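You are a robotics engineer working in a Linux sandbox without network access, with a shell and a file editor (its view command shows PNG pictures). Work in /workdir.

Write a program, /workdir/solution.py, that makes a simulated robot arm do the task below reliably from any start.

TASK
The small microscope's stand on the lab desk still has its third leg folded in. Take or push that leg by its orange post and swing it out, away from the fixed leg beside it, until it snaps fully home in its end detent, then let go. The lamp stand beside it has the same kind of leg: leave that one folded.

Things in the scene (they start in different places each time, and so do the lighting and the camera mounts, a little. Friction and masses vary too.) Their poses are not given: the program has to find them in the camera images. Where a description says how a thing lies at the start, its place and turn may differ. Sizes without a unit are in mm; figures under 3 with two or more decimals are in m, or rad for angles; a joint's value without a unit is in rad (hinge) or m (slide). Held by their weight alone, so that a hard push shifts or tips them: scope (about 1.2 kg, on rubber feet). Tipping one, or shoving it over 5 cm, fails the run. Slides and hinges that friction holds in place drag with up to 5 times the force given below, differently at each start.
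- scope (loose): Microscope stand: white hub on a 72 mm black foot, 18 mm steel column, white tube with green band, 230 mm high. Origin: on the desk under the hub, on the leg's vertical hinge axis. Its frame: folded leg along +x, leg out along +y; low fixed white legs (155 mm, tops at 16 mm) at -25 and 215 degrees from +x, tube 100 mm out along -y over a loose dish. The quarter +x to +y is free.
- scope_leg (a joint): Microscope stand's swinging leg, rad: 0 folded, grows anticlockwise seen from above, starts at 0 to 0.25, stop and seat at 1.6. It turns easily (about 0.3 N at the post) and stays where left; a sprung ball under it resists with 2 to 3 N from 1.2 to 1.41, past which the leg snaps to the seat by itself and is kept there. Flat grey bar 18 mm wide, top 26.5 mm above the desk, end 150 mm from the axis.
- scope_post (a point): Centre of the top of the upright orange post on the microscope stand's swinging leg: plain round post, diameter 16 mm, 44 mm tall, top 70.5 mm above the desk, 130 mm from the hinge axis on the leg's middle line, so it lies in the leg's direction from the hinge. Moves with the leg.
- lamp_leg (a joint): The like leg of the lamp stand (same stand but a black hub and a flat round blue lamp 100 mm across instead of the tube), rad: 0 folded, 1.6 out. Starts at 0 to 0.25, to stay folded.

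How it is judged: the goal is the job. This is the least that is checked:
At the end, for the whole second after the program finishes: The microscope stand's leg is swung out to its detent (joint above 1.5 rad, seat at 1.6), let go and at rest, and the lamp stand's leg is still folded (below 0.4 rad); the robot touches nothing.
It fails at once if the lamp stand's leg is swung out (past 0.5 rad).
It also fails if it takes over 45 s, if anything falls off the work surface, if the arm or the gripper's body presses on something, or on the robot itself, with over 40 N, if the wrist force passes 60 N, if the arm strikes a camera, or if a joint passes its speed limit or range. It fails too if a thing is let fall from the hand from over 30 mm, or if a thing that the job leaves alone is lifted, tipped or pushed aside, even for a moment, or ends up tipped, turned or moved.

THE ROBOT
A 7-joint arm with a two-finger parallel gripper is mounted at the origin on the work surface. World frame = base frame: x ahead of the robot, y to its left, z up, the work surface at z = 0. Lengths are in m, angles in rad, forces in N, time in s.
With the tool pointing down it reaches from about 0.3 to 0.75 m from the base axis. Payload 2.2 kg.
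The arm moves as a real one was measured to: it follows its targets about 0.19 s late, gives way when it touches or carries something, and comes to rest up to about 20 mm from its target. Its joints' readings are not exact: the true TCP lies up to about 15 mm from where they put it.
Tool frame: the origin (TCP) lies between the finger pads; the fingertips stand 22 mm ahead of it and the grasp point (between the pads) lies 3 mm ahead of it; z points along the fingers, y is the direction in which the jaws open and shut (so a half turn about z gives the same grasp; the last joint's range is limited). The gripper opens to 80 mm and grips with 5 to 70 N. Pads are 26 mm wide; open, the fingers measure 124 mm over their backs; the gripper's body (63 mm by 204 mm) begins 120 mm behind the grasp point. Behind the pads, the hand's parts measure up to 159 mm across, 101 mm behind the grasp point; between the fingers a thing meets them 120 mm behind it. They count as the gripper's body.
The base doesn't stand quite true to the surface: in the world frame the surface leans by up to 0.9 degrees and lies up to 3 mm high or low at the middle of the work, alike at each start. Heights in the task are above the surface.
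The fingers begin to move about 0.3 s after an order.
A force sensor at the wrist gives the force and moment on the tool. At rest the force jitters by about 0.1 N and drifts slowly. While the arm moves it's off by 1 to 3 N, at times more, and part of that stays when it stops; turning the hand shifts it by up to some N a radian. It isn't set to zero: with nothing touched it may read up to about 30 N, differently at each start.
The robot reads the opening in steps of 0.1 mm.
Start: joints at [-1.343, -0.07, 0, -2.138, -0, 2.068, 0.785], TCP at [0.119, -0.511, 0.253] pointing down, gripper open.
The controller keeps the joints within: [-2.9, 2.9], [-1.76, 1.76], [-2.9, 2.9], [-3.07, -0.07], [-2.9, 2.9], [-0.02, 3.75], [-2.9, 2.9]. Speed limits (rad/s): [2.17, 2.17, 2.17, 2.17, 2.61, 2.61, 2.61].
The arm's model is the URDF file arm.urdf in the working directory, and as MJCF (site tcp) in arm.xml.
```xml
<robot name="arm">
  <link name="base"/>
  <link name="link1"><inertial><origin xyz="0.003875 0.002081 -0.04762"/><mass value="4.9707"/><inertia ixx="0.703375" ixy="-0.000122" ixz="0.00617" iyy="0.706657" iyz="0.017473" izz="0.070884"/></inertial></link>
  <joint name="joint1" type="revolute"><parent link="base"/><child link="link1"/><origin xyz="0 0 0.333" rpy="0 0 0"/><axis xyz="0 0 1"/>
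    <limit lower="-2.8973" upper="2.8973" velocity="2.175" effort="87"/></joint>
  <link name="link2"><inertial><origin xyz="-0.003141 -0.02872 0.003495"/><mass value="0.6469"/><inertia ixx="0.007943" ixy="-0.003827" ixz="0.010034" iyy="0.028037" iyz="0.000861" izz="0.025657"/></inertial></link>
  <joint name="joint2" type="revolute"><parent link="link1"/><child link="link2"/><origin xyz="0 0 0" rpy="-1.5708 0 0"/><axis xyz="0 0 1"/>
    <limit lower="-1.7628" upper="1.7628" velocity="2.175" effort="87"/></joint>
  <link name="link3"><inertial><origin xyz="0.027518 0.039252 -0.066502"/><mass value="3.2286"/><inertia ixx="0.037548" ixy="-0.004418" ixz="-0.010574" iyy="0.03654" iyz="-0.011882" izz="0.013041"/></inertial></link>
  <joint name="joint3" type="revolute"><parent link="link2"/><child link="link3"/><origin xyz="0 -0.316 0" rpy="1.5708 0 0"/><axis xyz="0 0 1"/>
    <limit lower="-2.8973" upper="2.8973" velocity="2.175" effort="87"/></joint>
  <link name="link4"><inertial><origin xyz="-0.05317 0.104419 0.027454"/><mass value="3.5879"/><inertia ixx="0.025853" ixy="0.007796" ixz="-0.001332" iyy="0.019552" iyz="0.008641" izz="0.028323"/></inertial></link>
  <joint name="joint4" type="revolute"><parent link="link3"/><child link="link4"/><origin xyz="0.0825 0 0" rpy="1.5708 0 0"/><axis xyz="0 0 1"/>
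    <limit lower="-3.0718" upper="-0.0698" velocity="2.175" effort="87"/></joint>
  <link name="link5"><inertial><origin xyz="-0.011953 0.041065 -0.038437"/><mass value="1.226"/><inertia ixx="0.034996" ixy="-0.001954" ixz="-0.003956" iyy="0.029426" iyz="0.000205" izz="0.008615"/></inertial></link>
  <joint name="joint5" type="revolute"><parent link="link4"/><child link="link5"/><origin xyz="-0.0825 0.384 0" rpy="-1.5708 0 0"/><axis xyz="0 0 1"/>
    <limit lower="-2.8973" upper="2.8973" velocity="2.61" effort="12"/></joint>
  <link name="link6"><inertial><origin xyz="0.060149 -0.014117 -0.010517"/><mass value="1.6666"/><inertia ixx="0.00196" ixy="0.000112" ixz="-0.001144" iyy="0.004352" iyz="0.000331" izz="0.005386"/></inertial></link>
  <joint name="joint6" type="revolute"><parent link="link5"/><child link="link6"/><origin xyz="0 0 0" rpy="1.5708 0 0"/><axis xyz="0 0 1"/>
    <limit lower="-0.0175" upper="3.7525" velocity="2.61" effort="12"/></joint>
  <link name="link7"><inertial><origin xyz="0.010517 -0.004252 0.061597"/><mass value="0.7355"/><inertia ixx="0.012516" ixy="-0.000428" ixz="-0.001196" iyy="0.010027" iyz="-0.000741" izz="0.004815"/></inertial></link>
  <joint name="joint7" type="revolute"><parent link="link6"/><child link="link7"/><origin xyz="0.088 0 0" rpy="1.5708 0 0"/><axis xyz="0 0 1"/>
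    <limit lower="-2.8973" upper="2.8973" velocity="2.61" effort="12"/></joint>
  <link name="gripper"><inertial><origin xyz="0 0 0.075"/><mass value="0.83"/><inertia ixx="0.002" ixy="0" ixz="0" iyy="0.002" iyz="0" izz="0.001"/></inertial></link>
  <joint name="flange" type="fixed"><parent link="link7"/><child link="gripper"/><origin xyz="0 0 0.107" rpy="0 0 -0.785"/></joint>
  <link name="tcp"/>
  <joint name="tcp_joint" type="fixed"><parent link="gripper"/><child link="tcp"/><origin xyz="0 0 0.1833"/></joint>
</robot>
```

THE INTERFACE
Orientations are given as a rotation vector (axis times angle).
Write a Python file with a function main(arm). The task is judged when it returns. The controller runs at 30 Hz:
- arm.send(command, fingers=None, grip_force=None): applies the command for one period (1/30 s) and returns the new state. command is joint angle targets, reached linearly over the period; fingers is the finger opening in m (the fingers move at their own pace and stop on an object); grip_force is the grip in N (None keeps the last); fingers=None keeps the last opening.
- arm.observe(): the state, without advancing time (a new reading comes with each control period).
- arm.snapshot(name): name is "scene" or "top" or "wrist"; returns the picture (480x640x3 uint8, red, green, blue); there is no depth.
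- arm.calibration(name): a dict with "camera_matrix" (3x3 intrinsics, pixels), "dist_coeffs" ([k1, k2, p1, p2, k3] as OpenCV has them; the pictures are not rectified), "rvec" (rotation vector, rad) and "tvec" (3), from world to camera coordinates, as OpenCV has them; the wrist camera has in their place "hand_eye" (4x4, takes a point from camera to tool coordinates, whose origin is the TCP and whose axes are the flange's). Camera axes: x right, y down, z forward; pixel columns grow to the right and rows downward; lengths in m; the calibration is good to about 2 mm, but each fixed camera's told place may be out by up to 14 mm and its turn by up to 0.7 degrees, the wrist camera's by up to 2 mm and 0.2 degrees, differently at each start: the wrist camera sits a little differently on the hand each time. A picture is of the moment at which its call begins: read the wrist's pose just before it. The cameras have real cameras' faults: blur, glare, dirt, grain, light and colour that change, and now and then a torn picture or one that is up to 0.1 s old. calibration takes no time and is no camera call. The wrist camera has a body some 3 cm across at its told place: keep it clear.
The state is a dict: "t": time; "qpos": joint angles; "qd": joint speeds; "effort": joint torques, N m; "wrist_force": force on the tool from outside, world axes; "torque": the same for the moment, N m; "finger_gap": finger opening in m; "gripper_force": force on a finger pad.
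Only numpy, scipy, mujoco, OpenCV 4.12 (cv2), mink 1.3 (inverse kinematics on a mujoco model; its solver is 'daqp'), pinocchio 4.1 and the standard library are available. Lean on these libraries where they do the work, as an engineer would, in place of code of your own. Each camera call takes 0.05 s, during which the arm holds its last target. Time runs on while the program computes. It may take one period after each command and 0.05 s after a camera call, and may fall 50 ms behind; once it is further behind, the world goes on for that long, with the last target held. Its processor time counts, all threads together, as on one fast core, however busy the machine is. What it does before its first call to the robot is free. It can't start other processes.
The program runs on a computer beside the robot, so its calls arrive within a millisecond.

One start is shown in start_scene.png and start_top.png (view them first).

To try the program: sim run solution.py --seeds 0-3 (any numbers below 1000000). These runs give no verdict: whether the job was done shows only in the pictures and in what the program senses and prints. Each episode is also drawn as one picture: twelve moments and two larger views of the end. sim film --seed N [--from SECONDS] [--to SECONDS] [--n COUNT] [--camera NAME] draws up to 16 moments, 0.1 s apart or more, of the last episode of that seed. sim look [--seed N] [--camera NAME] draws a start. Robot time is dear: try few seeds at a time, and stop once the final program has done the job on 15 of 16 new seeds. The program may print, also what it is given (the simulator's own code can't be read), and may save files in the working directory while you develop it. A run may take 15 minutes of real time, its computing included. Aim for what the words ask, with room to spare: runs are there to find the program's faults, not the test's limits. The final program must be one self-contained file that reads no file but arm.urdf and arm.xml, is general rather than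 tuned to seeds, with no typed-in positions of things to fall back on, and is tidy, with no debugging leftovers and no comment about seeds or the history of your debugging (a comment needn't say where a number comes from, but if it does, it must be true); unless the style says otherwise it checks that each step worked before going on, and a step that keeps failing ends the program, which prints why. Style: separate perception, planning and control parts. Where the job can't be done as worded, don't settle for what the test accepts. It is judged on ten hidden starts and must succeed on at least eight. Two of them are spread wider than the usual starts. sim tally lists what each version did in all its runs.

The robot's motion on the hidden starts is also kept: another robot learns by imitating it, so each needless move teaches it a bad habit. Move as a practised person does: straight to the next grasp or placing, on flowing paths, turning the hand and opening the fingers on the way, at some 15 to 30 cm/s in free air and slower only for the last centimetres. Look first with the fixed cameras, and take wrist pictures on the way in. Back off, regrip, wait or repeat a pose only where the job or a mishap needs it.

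View /workdir/start_scene.png

View /workdir/start_top.png

```bash
cd /workdir; ls -la; cat arm.xml; sim --help; sim run --help; sim look --help; sim film --help; nproc
```

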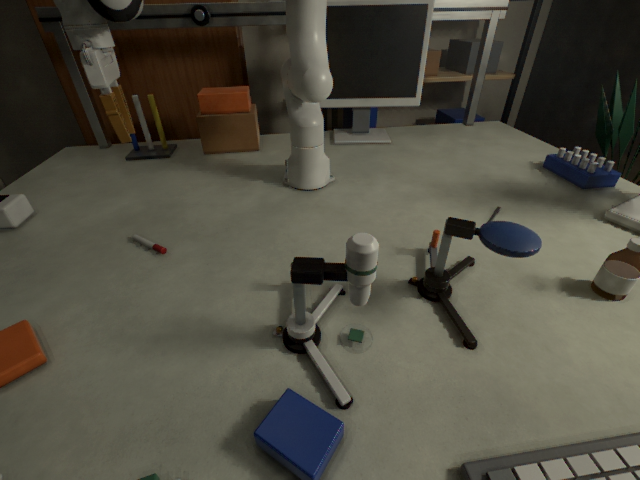

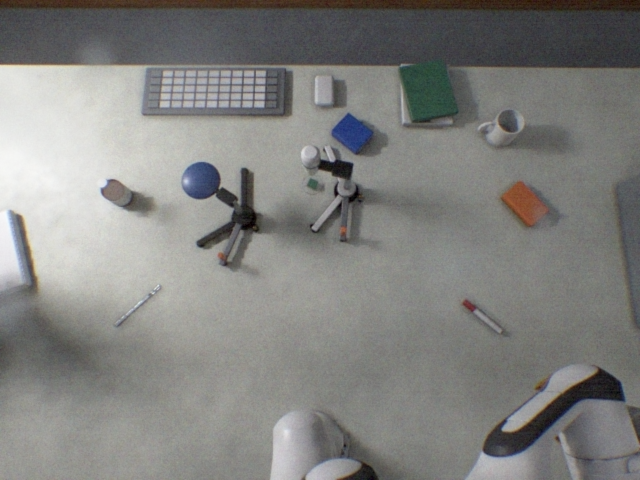

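```text
total 784
drwxr-xr-x  3 agent agent   4096 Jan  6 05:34 .
drwxr-xr-x 23 root  root    4096 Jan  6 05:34 ..
-rw-r--r--  1 agent agent   3568 Jan  1  1970 arm.urdf
-rw-r--r--  1 agent agent   2538 Jan  1  1970 arm.xml
drwxr-xr-x  2 agent agent   4096 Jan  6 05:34 pics
-rw-r--r--  1 agent agent 348029 Jan  1  1970 start_scene.png
-rw-r--r--  1 agent agent 434053 Jan  1  1970 start_top.png
<mujoco model="arm">
  <compiler angle="radian" eulerseq="XYZ"/>
  <worldbody>
    <body name="link1" pos="0 0 0.333" euler="0 0 0">
      <joint name="joint1" axis="0 0 1" range="-2.8973 2.8973" armature="0.159"/>
      <inertial pos="0.003875 0.002081 -0.04762" mass="4.9707" fullinertia="0.703375 0.706657 0.070884 -0.000122 0.00617 0.017473"/>
      <body name="link2" pos="0 0 0" euler="-1.5708 0 0">
        <joint name="joint2" axis="0 0 1" range="-1.7628 1.7628" armature="0.119"/>
        <inertial pos="-0.003141 -0.02872 0.003495" mass="0.6469" fullinertia="0.007943 0.028037 0.025657 -0.003827 0.010034 0.000861"/>
        <body name="link3" pos="0 -0.316 0" euler="1.5708 0 0">
          <joint name="joint3" axis="0 0 1" range="-2.8973 2.8973" armature="0.101"/>
          <inertial pos="0.027518 0.039252 -0.066502" mass="3.2286" fullinertia="0.037548 0.03654 0.013041 -0.004418 -0.010574 -0.011882"/>
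          <body name="link4" pos="0.0825 0 0" euler="1.5708 0 0">
            <joint name="joint4" axis="0 0 1" range="-3.0718 -0.0698" armature="0.0946"/>
            <inertial pos="-0.05317 0.104419 0.027454" mass="3.5879" fullinertia="0.025853 0.019552 0.028323 0.007796 -0.001332 0.008641"/>
            <body name="link5" pos="-0.0825 0.384 0" euler="-1.5708 0 0">
              <joint name="joint5" axis="0 0 1" range="-2.8973 2.8973" armature="0.0529"/>
              <inertial pos="-0.011953 0.041065 -0.038437" mass="1.226" fullinertia="0.034996 0.029426 0.008615 -0.001954 -0.003956 0.000205"/>
              <body name="link6" pos="0 0 0" euler="1.5708 0 0">
                <joint name="joint6" axis="0 0 1" range="-0.0175 3.7525" armature="0.0323"/>
                <inertial pos="0.060149 -0.014117 -0.010517" mass="1.6666" fullinertia="0.00196 0.004352 0.005386 0.000112 -0.001144 0.000331"/>
                <body name="link7" pos="0.088 0 0" euler="1.5708 0 0">
                  <joint name="joint7" axis="0 0 1" range="-2.8973 2.8973" armature="0.027"/>
                  <inertial pos="0.010517 -0.004252 0.061597" mass="0.7355" fullinertia="0.012516 0.010027 0.004815 -0.000428 -0.001196 -0.000741"/>
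                  <body name="gripper" pos="0 0 0.107" euler="0 0 -0.785">
                    <inertial pos="0 0 0.075" mass="0.83" diaginertia="0.002 0.002 0.001"/>
                    <site name="tcp" pos="0 0 0.1833"/>
                  </body>
                </body>
              </body>
            </body>
          </body>
        </body>
      </body>
    </body>
  </worldbody>
</mujoco>usage: sim [-h] {run,look,film,tally} ...

positional arguments:
  {run,look,film,tally}

options:
  -h, --help            show this help message and exit
usage: sim run [-h] [--seeds SEEDS] [--film] program

positional arguments:
  program

options:
  -h, --help     show this help message and exit
  --seeds SEEDS
  --film
usage: sim look [-h] [--seed SEED] [--camera CAMERA]

options:
  -h, --help       show this help message and exit
  --seed SEED
  --camera CAMERA
usage: sim film [-h] [--seed SEED] [--from START] [--to STOP] [--n N]
                [--camera CAMERA]

options:
  -h, --help       show this help message and exit
  --seed SEED
  --from START
  --to STOP
  --n N
  --camera CAMERA
4
```

```bash
cd /workdir; time sim look --seed 1; sim look --seed 1 --camera wrist; sim look --seed 1 --camera top; ls -la pics; python3 -c "import cv2,glob;[print(f,cv2.imread(f).shape) for f in glob.glob('pics/*')]"; python3 -c "import matplotlib"
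```

```text
picture: /workdir/pics/look_1.png
picture: /workdir/pics/look_2.png
picture: /workdir/pics/look_3.png
total 1020
drwxr-xr-x 2 agent agent   4096 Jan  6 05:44 .
drwxr-xr-x 3 agent agent   4096 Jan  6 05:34 ..
-rw-r--r-- 1 agent agent 321162 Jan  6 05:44 look_1.png
-rw-r--r-- 1 agent agent 386407 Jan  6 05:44 look_2.png
-rw-r--r-- 1 agent agent 320334 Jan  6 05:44 look_3.png
pics/look_3.png (480, 640, 3)
pics/look_1.png (480, 640, 3)
pics/look_2.png (480, 640, 3)

real	0m1.984s
user	0m0.022s
sys	0m0.004s
Traceback (most recent call last):
  File "<string>", line 1, in <module>
    import matplotlib
ModuleNotFoundError: No module named 'matplotlib'
```

```bash
cd /workdir; for s in 2 3 4 5 6 7 8 9 10 11 12 13; do sim look --seed $s --camera top; done; ls pics; python3 -c "
import cv2,numpy as np
I=[cv2.imread(f'pics/look_{i}.png') for i in range(1,16)]
cv2.imwrite('m0.png',np.hstack(I[:3]))
I=I[3:]
cv2.imwrite('m.png',np.vstack([np.hstack(I[i:i+3]) for i in range(0,12,3)]))"
```

View /workdir/m0.png

View /workdir/m.png

```text
picture: /workdir/pics/look_4.png
picture: /workdir/pics/look_5.png
picture: /workdir/pics/look_6.png
picture: /workdir/pics/look_7.png
picture: /workdir/pics/look_8.png
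picture: /workdir/pics/look_9.png
picture: /workdir/pics/look_10.png
picture: /workdir/pics/look_11.png
picture: /workdir/pics/look_12.png
picture: /workdir/pics/look_13.png
picture: /workdir/pics/look_14.png
picture: /workdir/pics/look_15.png
look_1.png
look_10.png
look_11.png
look_12.png
look_13.png
look_14.png
look_15.png
look_2.png
look_3.png
look_4.png
look_5.png
look_6.png
look_7.png
look_8.png
look_9.png
```

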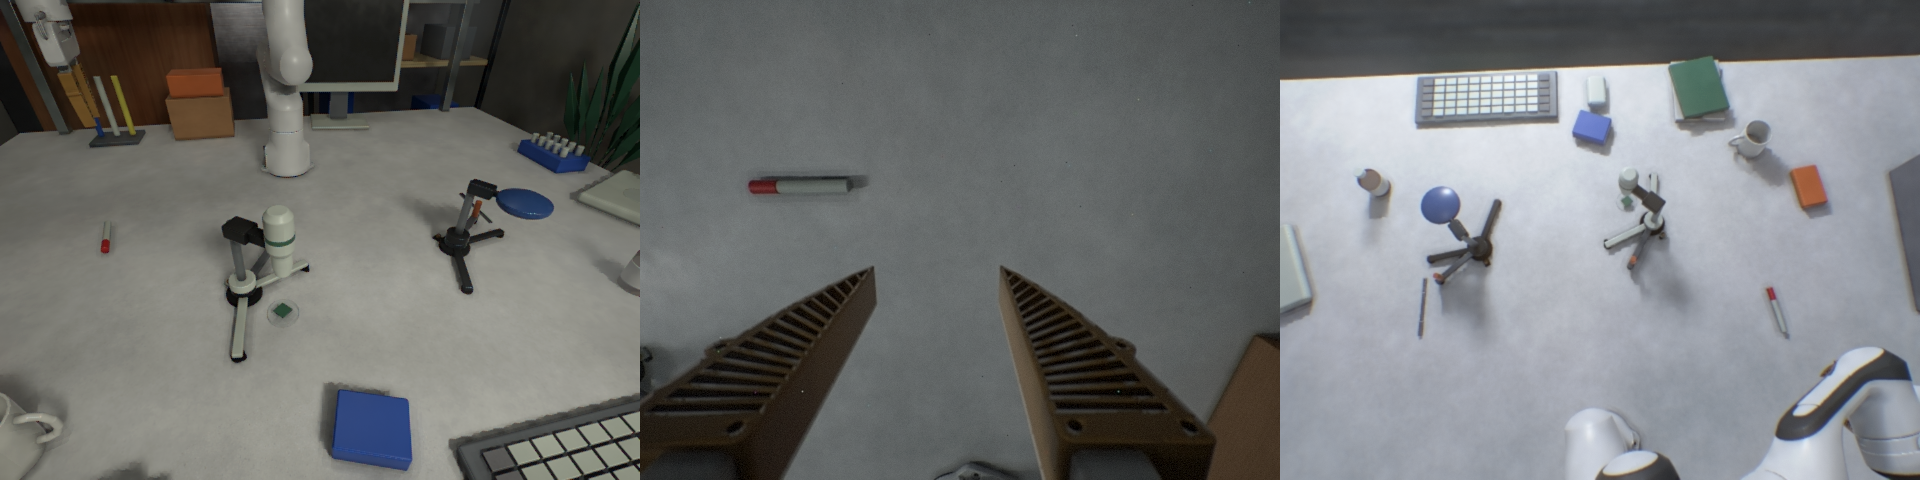

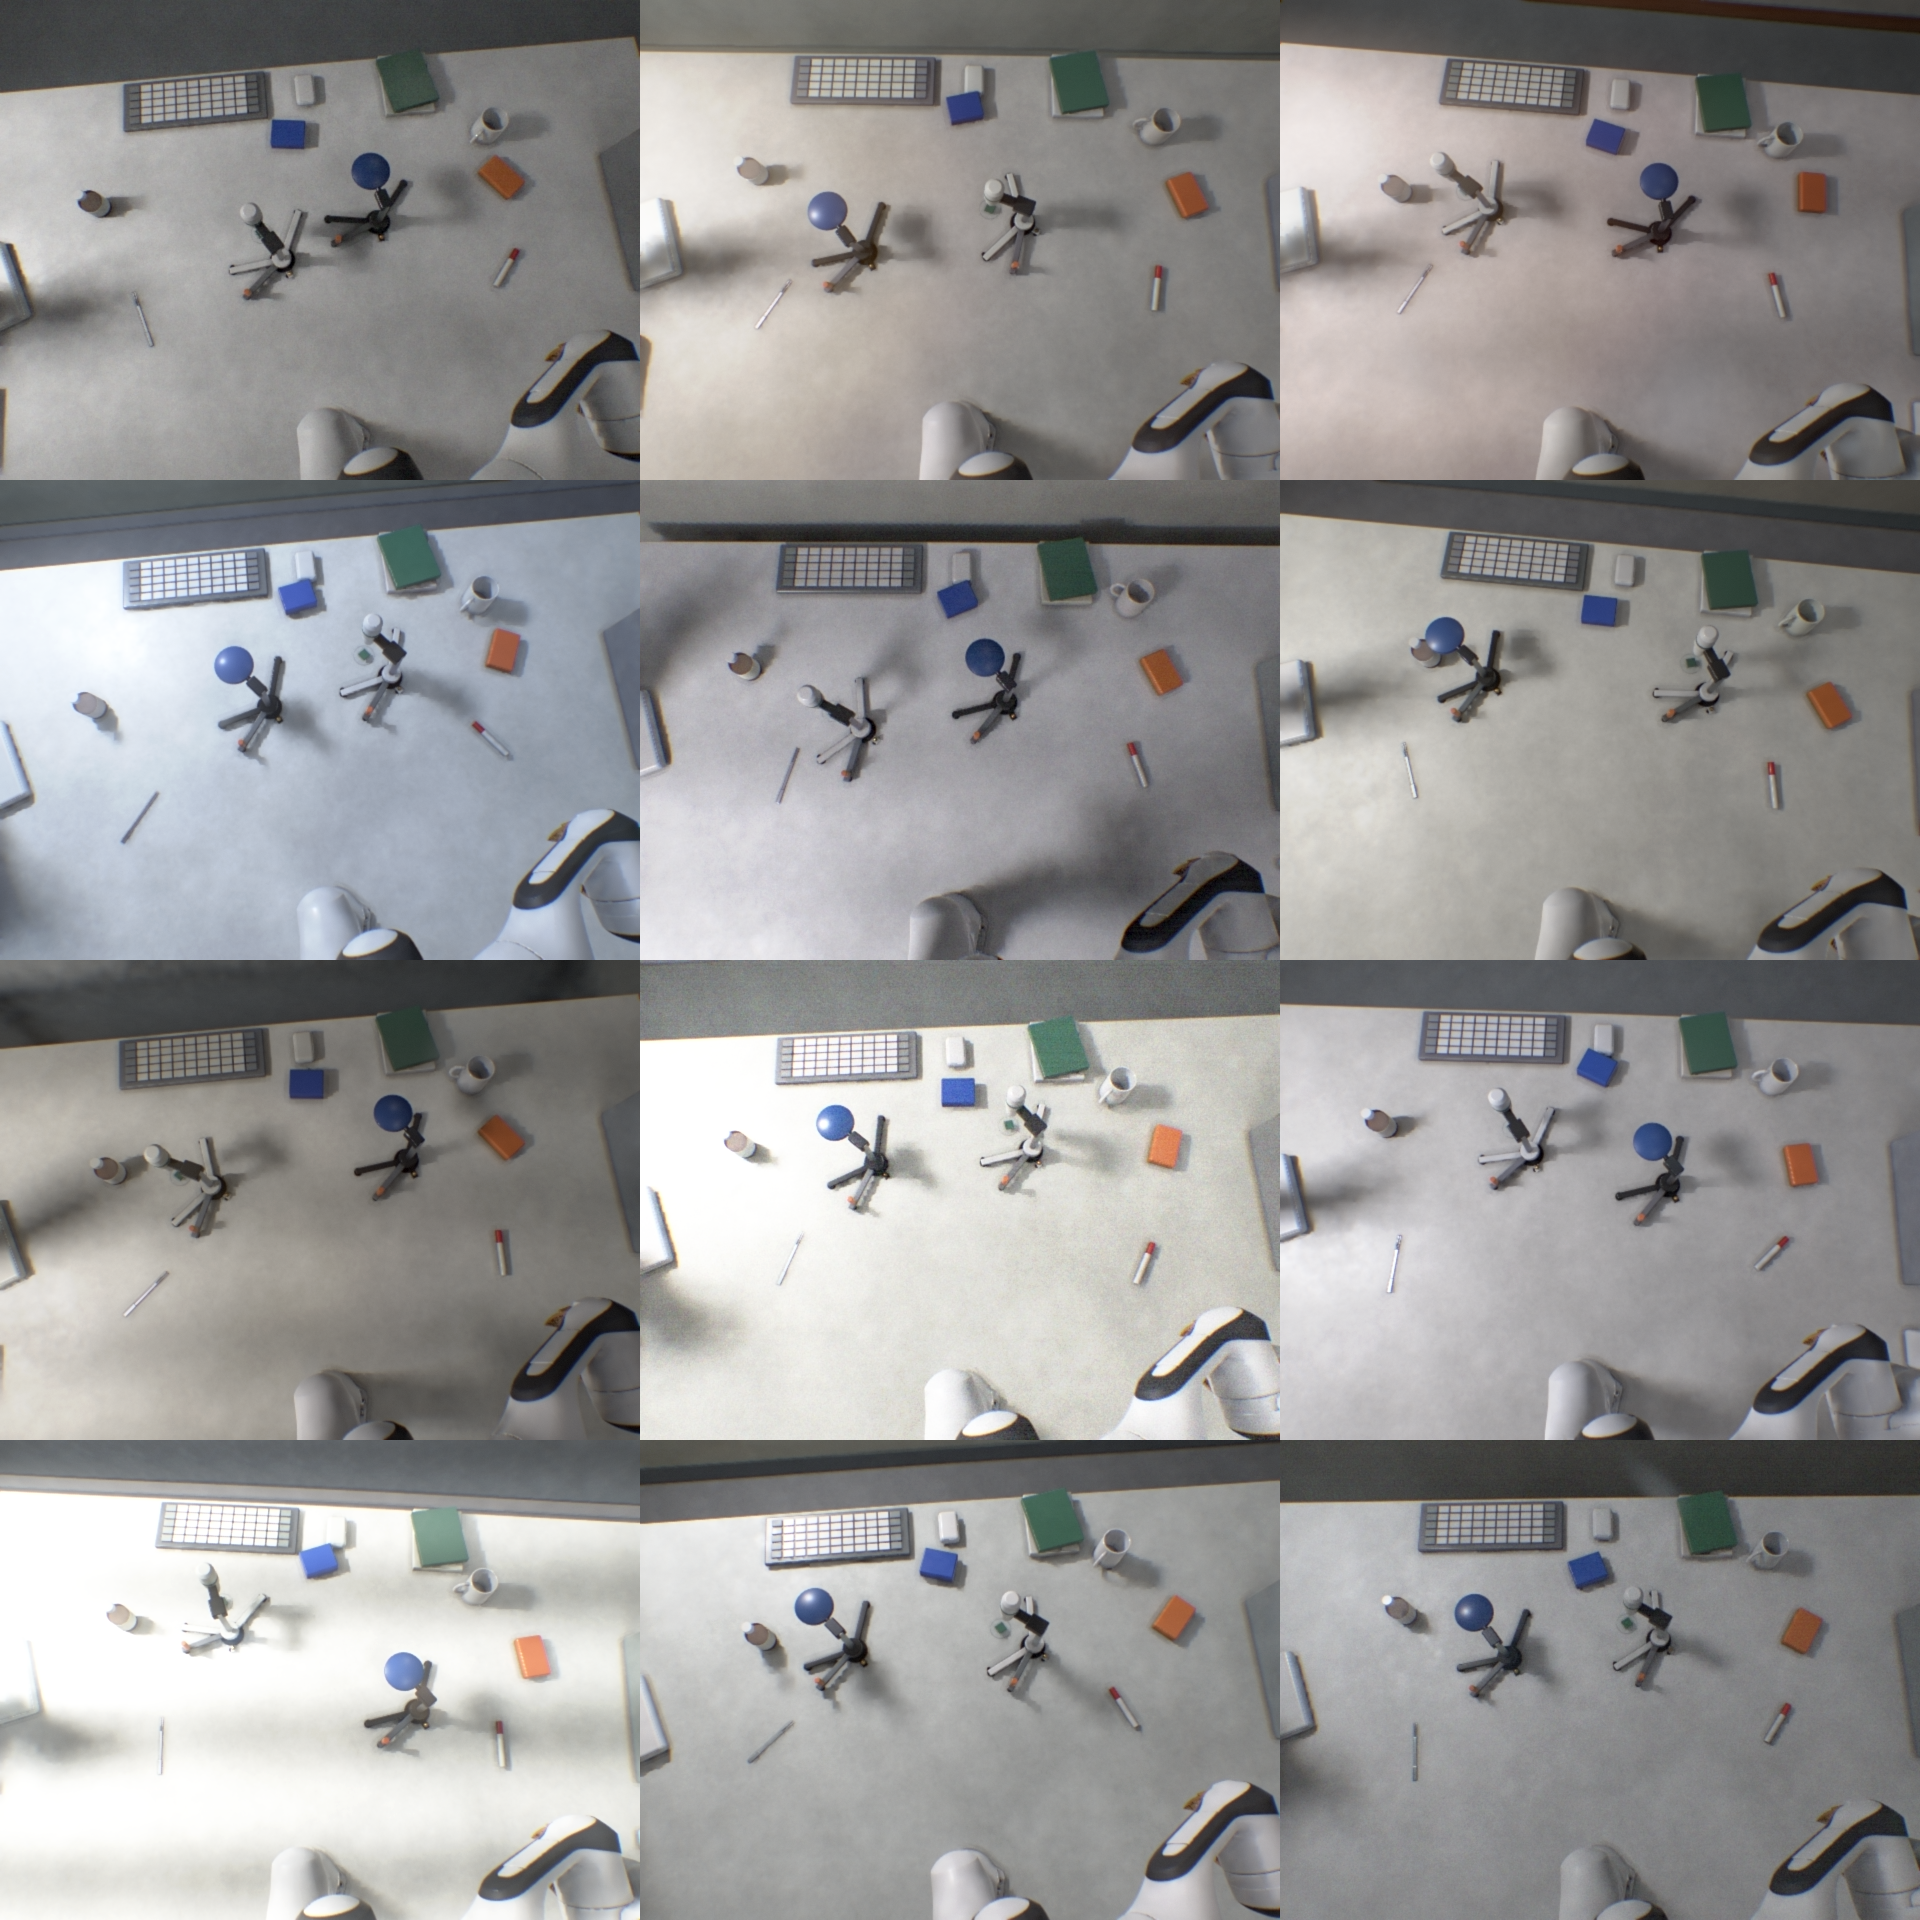

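```bash
cd /workdir; mkdir -p data; cat > grab.py <<'E'
import pickle, numpy as np, hashlib
def main(arm):
    d={'cal':{n:arm.calibration(n) for n in('scene','top','wrist')},'st':arm.observe()}
    d['img']={n:[arm.snapshot(n) for _ in range(k)] for n,k in(('scene',2),('top',3),('wrist',1))}
    h=hashlib.md5(np.array(d['cal']['top']['tvec']).tobytes()).hexdigest()[:5]
    pickle.dump(d,open(f'data/g_{h}.pkl','wb')); print(h)
E
sim run grab.py --seeds 0-2; sim run grab.py --seeds 8;sim run grab.py --seeds 11; python3 -c "
import pickle,glob,numpy as np,cv2
np.set_printoptions(precision=4,suppress=True)
for f in glob.glob('data/g*')[:2]:
  d=pickle.load(open(f,'rb'));print(d['cal'],d['st'])
  for n in('scene','top'):
    c=d['cal'][n];R=cv2.Rodrigues(np.array(c['rvec']))[0];print(n,-R.T@c['tvec'],R[2])
"
```

```text
seed 0: ran (1.6 s)
  peaks (forces smoothed over 0.04 s; joint_speed as a share of its limit): {'wrist_N': 0.05, 'joint_speed': 0.0}
  printed:
    f04cd
seed 1: ran (1.6 s)
  peaks (forces smoothed over 0.04 s; joint_speed as a share of its limit): {'wrist_N': 0.05, 'joint_speed': 0.0}
  printed:
    47d07
seed 2: ran (1.6 s)
  peaks (forces smoothed over 0.04 s; joint_speed as a share of its limit): {'wrist_N': 0.05, 'joint_speed': 0.0}
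  printed:
    b5927
3 run
seed 8: ran (1.6 s)
  peaks (forces smoothed over 0.04 s; joint_speed as a share of its limit): {'wrist_N': 0.05, 'joint_speed': 0.0}
  printed:
    f8efb
1 run
seed 11: ran (1.6 s)
  peaks (forces smoothed over 0.04 s; joint_speed as a share of its limit): {'wrist_N': 0.05, 'joint_speed': 0.0}
  printed:
    f0f67
1 run
{'scene': {'camera_matrix': array([[327.9556,   0.    , 319.5   ],
       [  0.    , 327.9556, 239.5   ],
       [  0.    ,   0.    ,   1.    ]]), 'dist_coeffs': array([-0.0058,  0.0002,  0.    ,  0.    ,  0.    ]), 'rvec': array([ 1.7914,  1.4672, -0.7133]), 'tvec': array([-0.1087, -0.2596,  1.137 ])}, 'top': {'camera_matrix': array([[433.96,   0.  , 319.92],
       [  0.  , 433.46, 238.35],
       [  0.  ,   0.  ,   1.  ]]), 'dist_coeffs': array([-0.0539,  0.0591, -0.0008,  0.0007, -0.0192]), 'rvec': array([ 2.0522, -2.1392,  0.219 ]), 'tvec': array([0.026 , 0.5128, 1.116 ])}, 'wrist': {'camera_matrix': array([[307.0667,   0.    , 319.5   ],
       [  0.    , 323.4667, 239.5   ],
       [  0.    ,   0.    ,   1.    ]]), 'dist_coeffs': array([0.0112, 0.0008, 0.    , 0.    , 0.    ]), 'hand_eye': array([[-0.0002, -0.9638, -0.2665,  0.0785],
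       [ 1.    , -0.0001, -0.0005,  0.0133],
       [ 0.0004, -0.2665,  0.9638, -0.1642],
       [ 0.    ,  0.    ,  0.    ,  1.    ]])}} {'t': 0.0, 'qpos': array([-1.343 , -0.0678,  0.    , -2.1436,  0.    ,  2.0675,  0.785 ]), 'qd': array([-0.0009,  0.0006,  0.0012,  0.0014,  0.0007,  0.0007,  0.0007]), 'effort': array([ -0.1035, -28.603 ,  -0.1477,  23.6336,   0.5658,   2.6688,
         0.0211]), 'wrist_force': array([ 1.1409, -7.0661, -3.2321]), 'torque': array([ 0.0165, -0.0185,  0.0306]), 'gripper_force': 0.0, 'finger_gap': 0.080514}
scene [ 1.0628 -0.1204  0.4775] [-0.7802  0.1743 -0.6008]
top [ 0.2527 -0.0081  1.2021] [ 0.2221  0.0109 -0.975 ]
{'scene': {'camera_matrix': array([[327.9556,   0.    , 319.5   ],
       [  0.    , 327.9556, 239.5   ],
       [  0.    ,   0.    ,   1.    ]]), 'dist_coeffs': array([-0.0058,  0.0002,  0.    ,  0.    ,  0.    ]), 'rvec': array([ 1.767 ,  1.5605, -0.7506]), 'tvec': array([-0.0512, -0.2593,  1.1365])}, 'top': {'camera_matrix': array([[433.96,   0.  , 319.92],
       [  0.  , 433.46, 238.35],
       [  0.  ,   0.  ,   1.  ]]), 'dist_coeffs': array([-0.0539,  0.0591, -0.0008,  0.0007, -0.0192]), 'rvec': array([ 2.166 , -2.0394,  0.2115]), 'tvec': array([-0.0275,  0.509 ,  1.1341])}, 'wrist': {'camera_matrix': array([[307.0667,   0.    , 319.5   ],
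       [  0.    , 323.4667, 239.5   ],
       [  0.    ,   0.    ,   1.    ]]), 'dist_coeffs': array([0.0112, 0.0008, 0.    , 0.    , 0.    ]), 'hand_eye': array([[-0.0002, -0.9638, -0.2665,  0.0785],
       [ 1.    , -0.0001, -0.0005,  0.0133],
       [ 0.0004, -0.2665,  0.9638, -0.1642],
       [ 0.    ,  0.    ,  0.    ,  1.    ]])}} {'t': 0.0, 'qpos': array([-1.343 , -0.0678, -0.    , -2.1436,  0.    ,  2.0675,  0.785 ]), 'qd': array([-0.001 , -0.0002,  0.    ,  0.0003,  0.0001, -0.0005, -0.0005]), 'effort': array([ -0.0863, -28.6083,  -0.1741,  23.6284,   0.5469,   2.6544,
         0.017 ]), 'wrist_force': array([-5.8255,  3.6985, -4.4231]), 'torque': array([ 0.0306, -0.0055, -0.0423]), 'gripper_force': 0.0, 'finger_gap': 0.080514}
scene [ 1.0497 -0.0829  0.5027] [-0.7773  0.1005 -0.621 ]
top [ 0.2594 -0.0191  1.2159] [ 0.2107  0.0187 -0.9774]
```

```bash
cd /workdir; python3 -c "
import pickle,glob,numpy as np,cv2
rows=[]
for h,(x,y),(u,v) in (('f04cd',(170,130),(260,200)),('b5927',(210,150),(200,150)),('f0f67',(150,100),(350,200))):
  d=pickle.load(open(f'data/g_{h}.pkl','rb'))
  a=np.mean(d['img']['top'],0).astype('uint8')[y:y+160,x:x+220,::-1]
  b=d['img']['scene'][0][v:v+213,u:u+290,::-1]
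  rows.append(np.hstack([cv2.resize(a,(880,640),interpolation=cv2.INTER_CUBIC),cv2.resize(b,(870,640),interpolation=cv2.INTER_CUBIC)]))
cv2.imwrite('m.png',np.vstack(rows))
"
```

View /workdir/m.png

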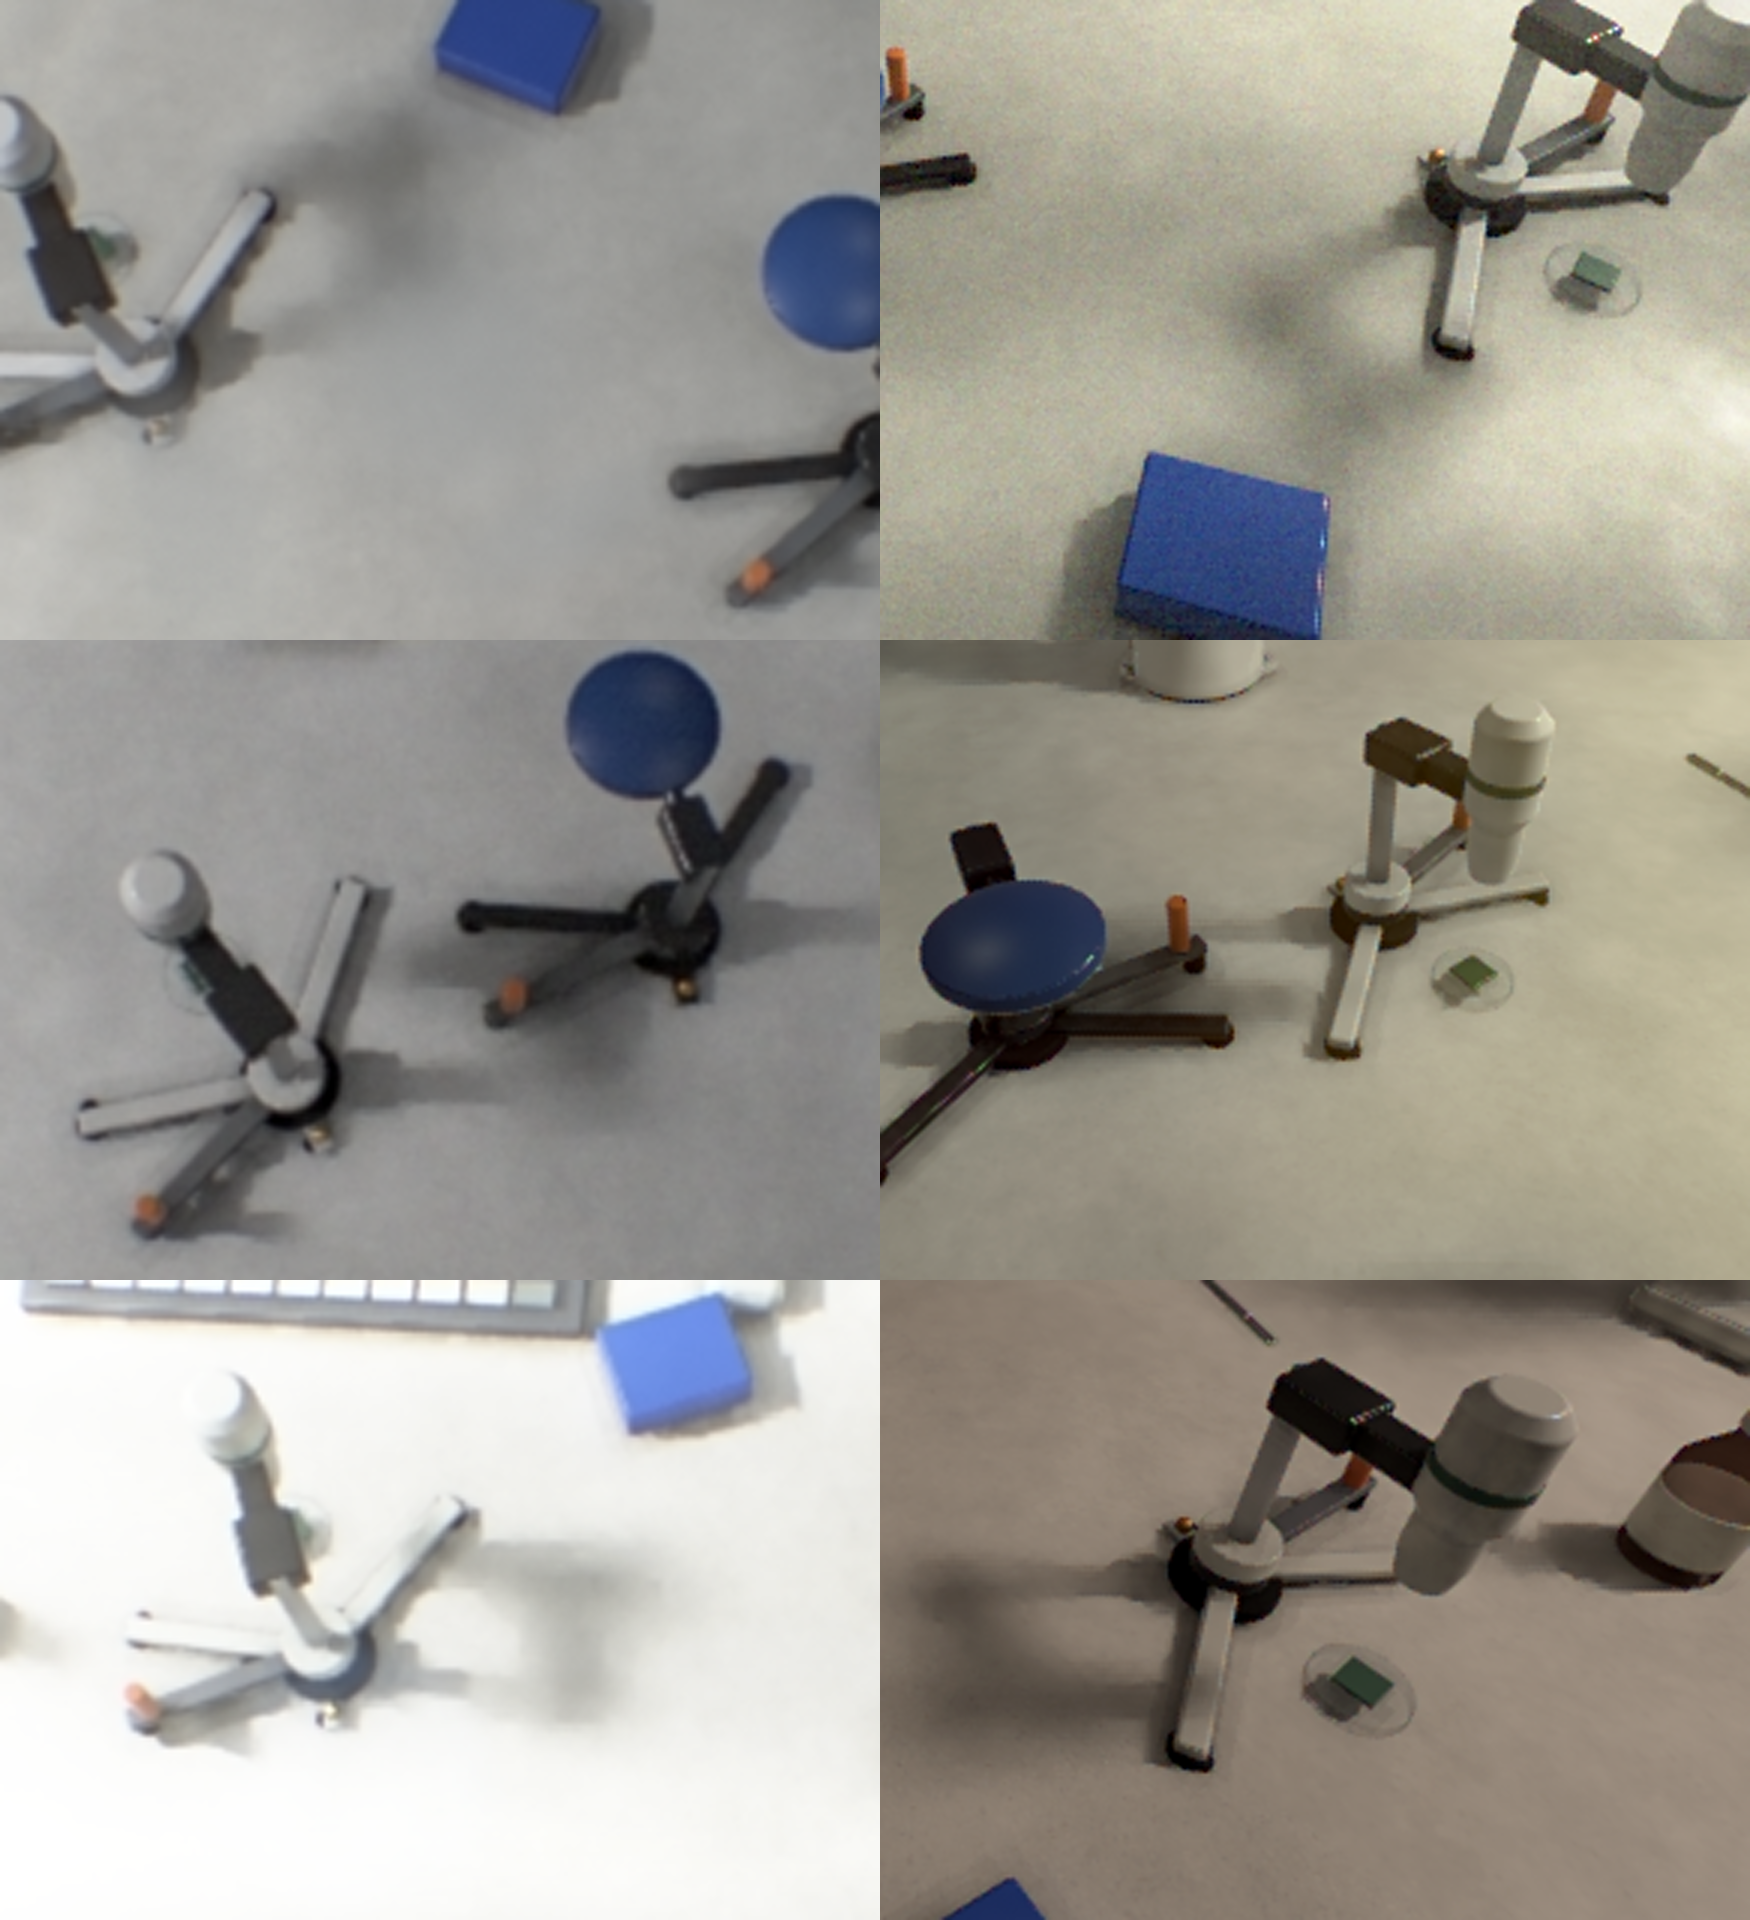

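```bash
cd /workdir; cat > tri.py <<'E'
import pickle,numpy as np,cv2
np.set_printoptions(precision=4,suppress=True)
d=pickle.load(open('data/g_b5927.pkl','rb'))
def ray(n,p):
    c=d['cal'][n];R=cv2.Rodrigues(c['rvec'])[0]
    u=cv2.undistortPoints(np.array([[p]],float),c['camera_matrix'],c['dist_coeffs'])[0,0]
    v=R.T@np.r_[u,1];return -R.T@c['tvec'],v/np.linalg.norm(v)
for k,a,b in [('bracket',(253,1010),(1408,738)),('tube',(160,890),(1516,710)),('lamp',(643,725),(1013,940)),('hub',(287,1075),(1378,885)),('lpost',(513,993),(1177,900)),('lbr',(690,835),(980,838)),('leg215',(351,882),(1343,1043)),('leg-25',(80,1122),(1545,882)),('ball',(316,1135),(1342,885)),('b1',(256,1058),(1404,718)),('b2',(297,1026),(1366,736)),('b3',(251,964),(1414,757)),('b4',(208,995),(1452,739))]:
    A=0;B=0
    for o,v in(ray('top',(210+a[0]/4-.4,150+(a[1]-640)/4-.4)),ray('scene',(200+(b[0]-880)/3-.3,150+(b[1]-640)/3-.3))):
        M=np.eye(3)-np.outer(v,v);A=A+M;B=B+M@o
    print(k,np.linalg.solve(A,B))
E
python3 tri.py
```

```text
bracket [0.5085 0.1014 0.1791]
tube [0.5746 0.1446 0.2303]
lamp [ 0.6709 -0.1576  0.1706]
hub [0.4918 0.0954 0.0435]
lpost [ 0.5264 -0.0623  0.0737]
lbr [ 0.5909 -0.1766  0.1822]
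leg215 [0.6309 0.0389 0.0224]
leg-25 [0.4772 0.242  0.0196]
ball [0.4522 0.0793 0.0156]
b1 [0.4793 0.1043 0.1783]
b2 [0.4964 0.0757 0.1761]
b3 [0.5367 0.0988 0.181 ]
b4 [0.52   0.1278 0.1824]
```

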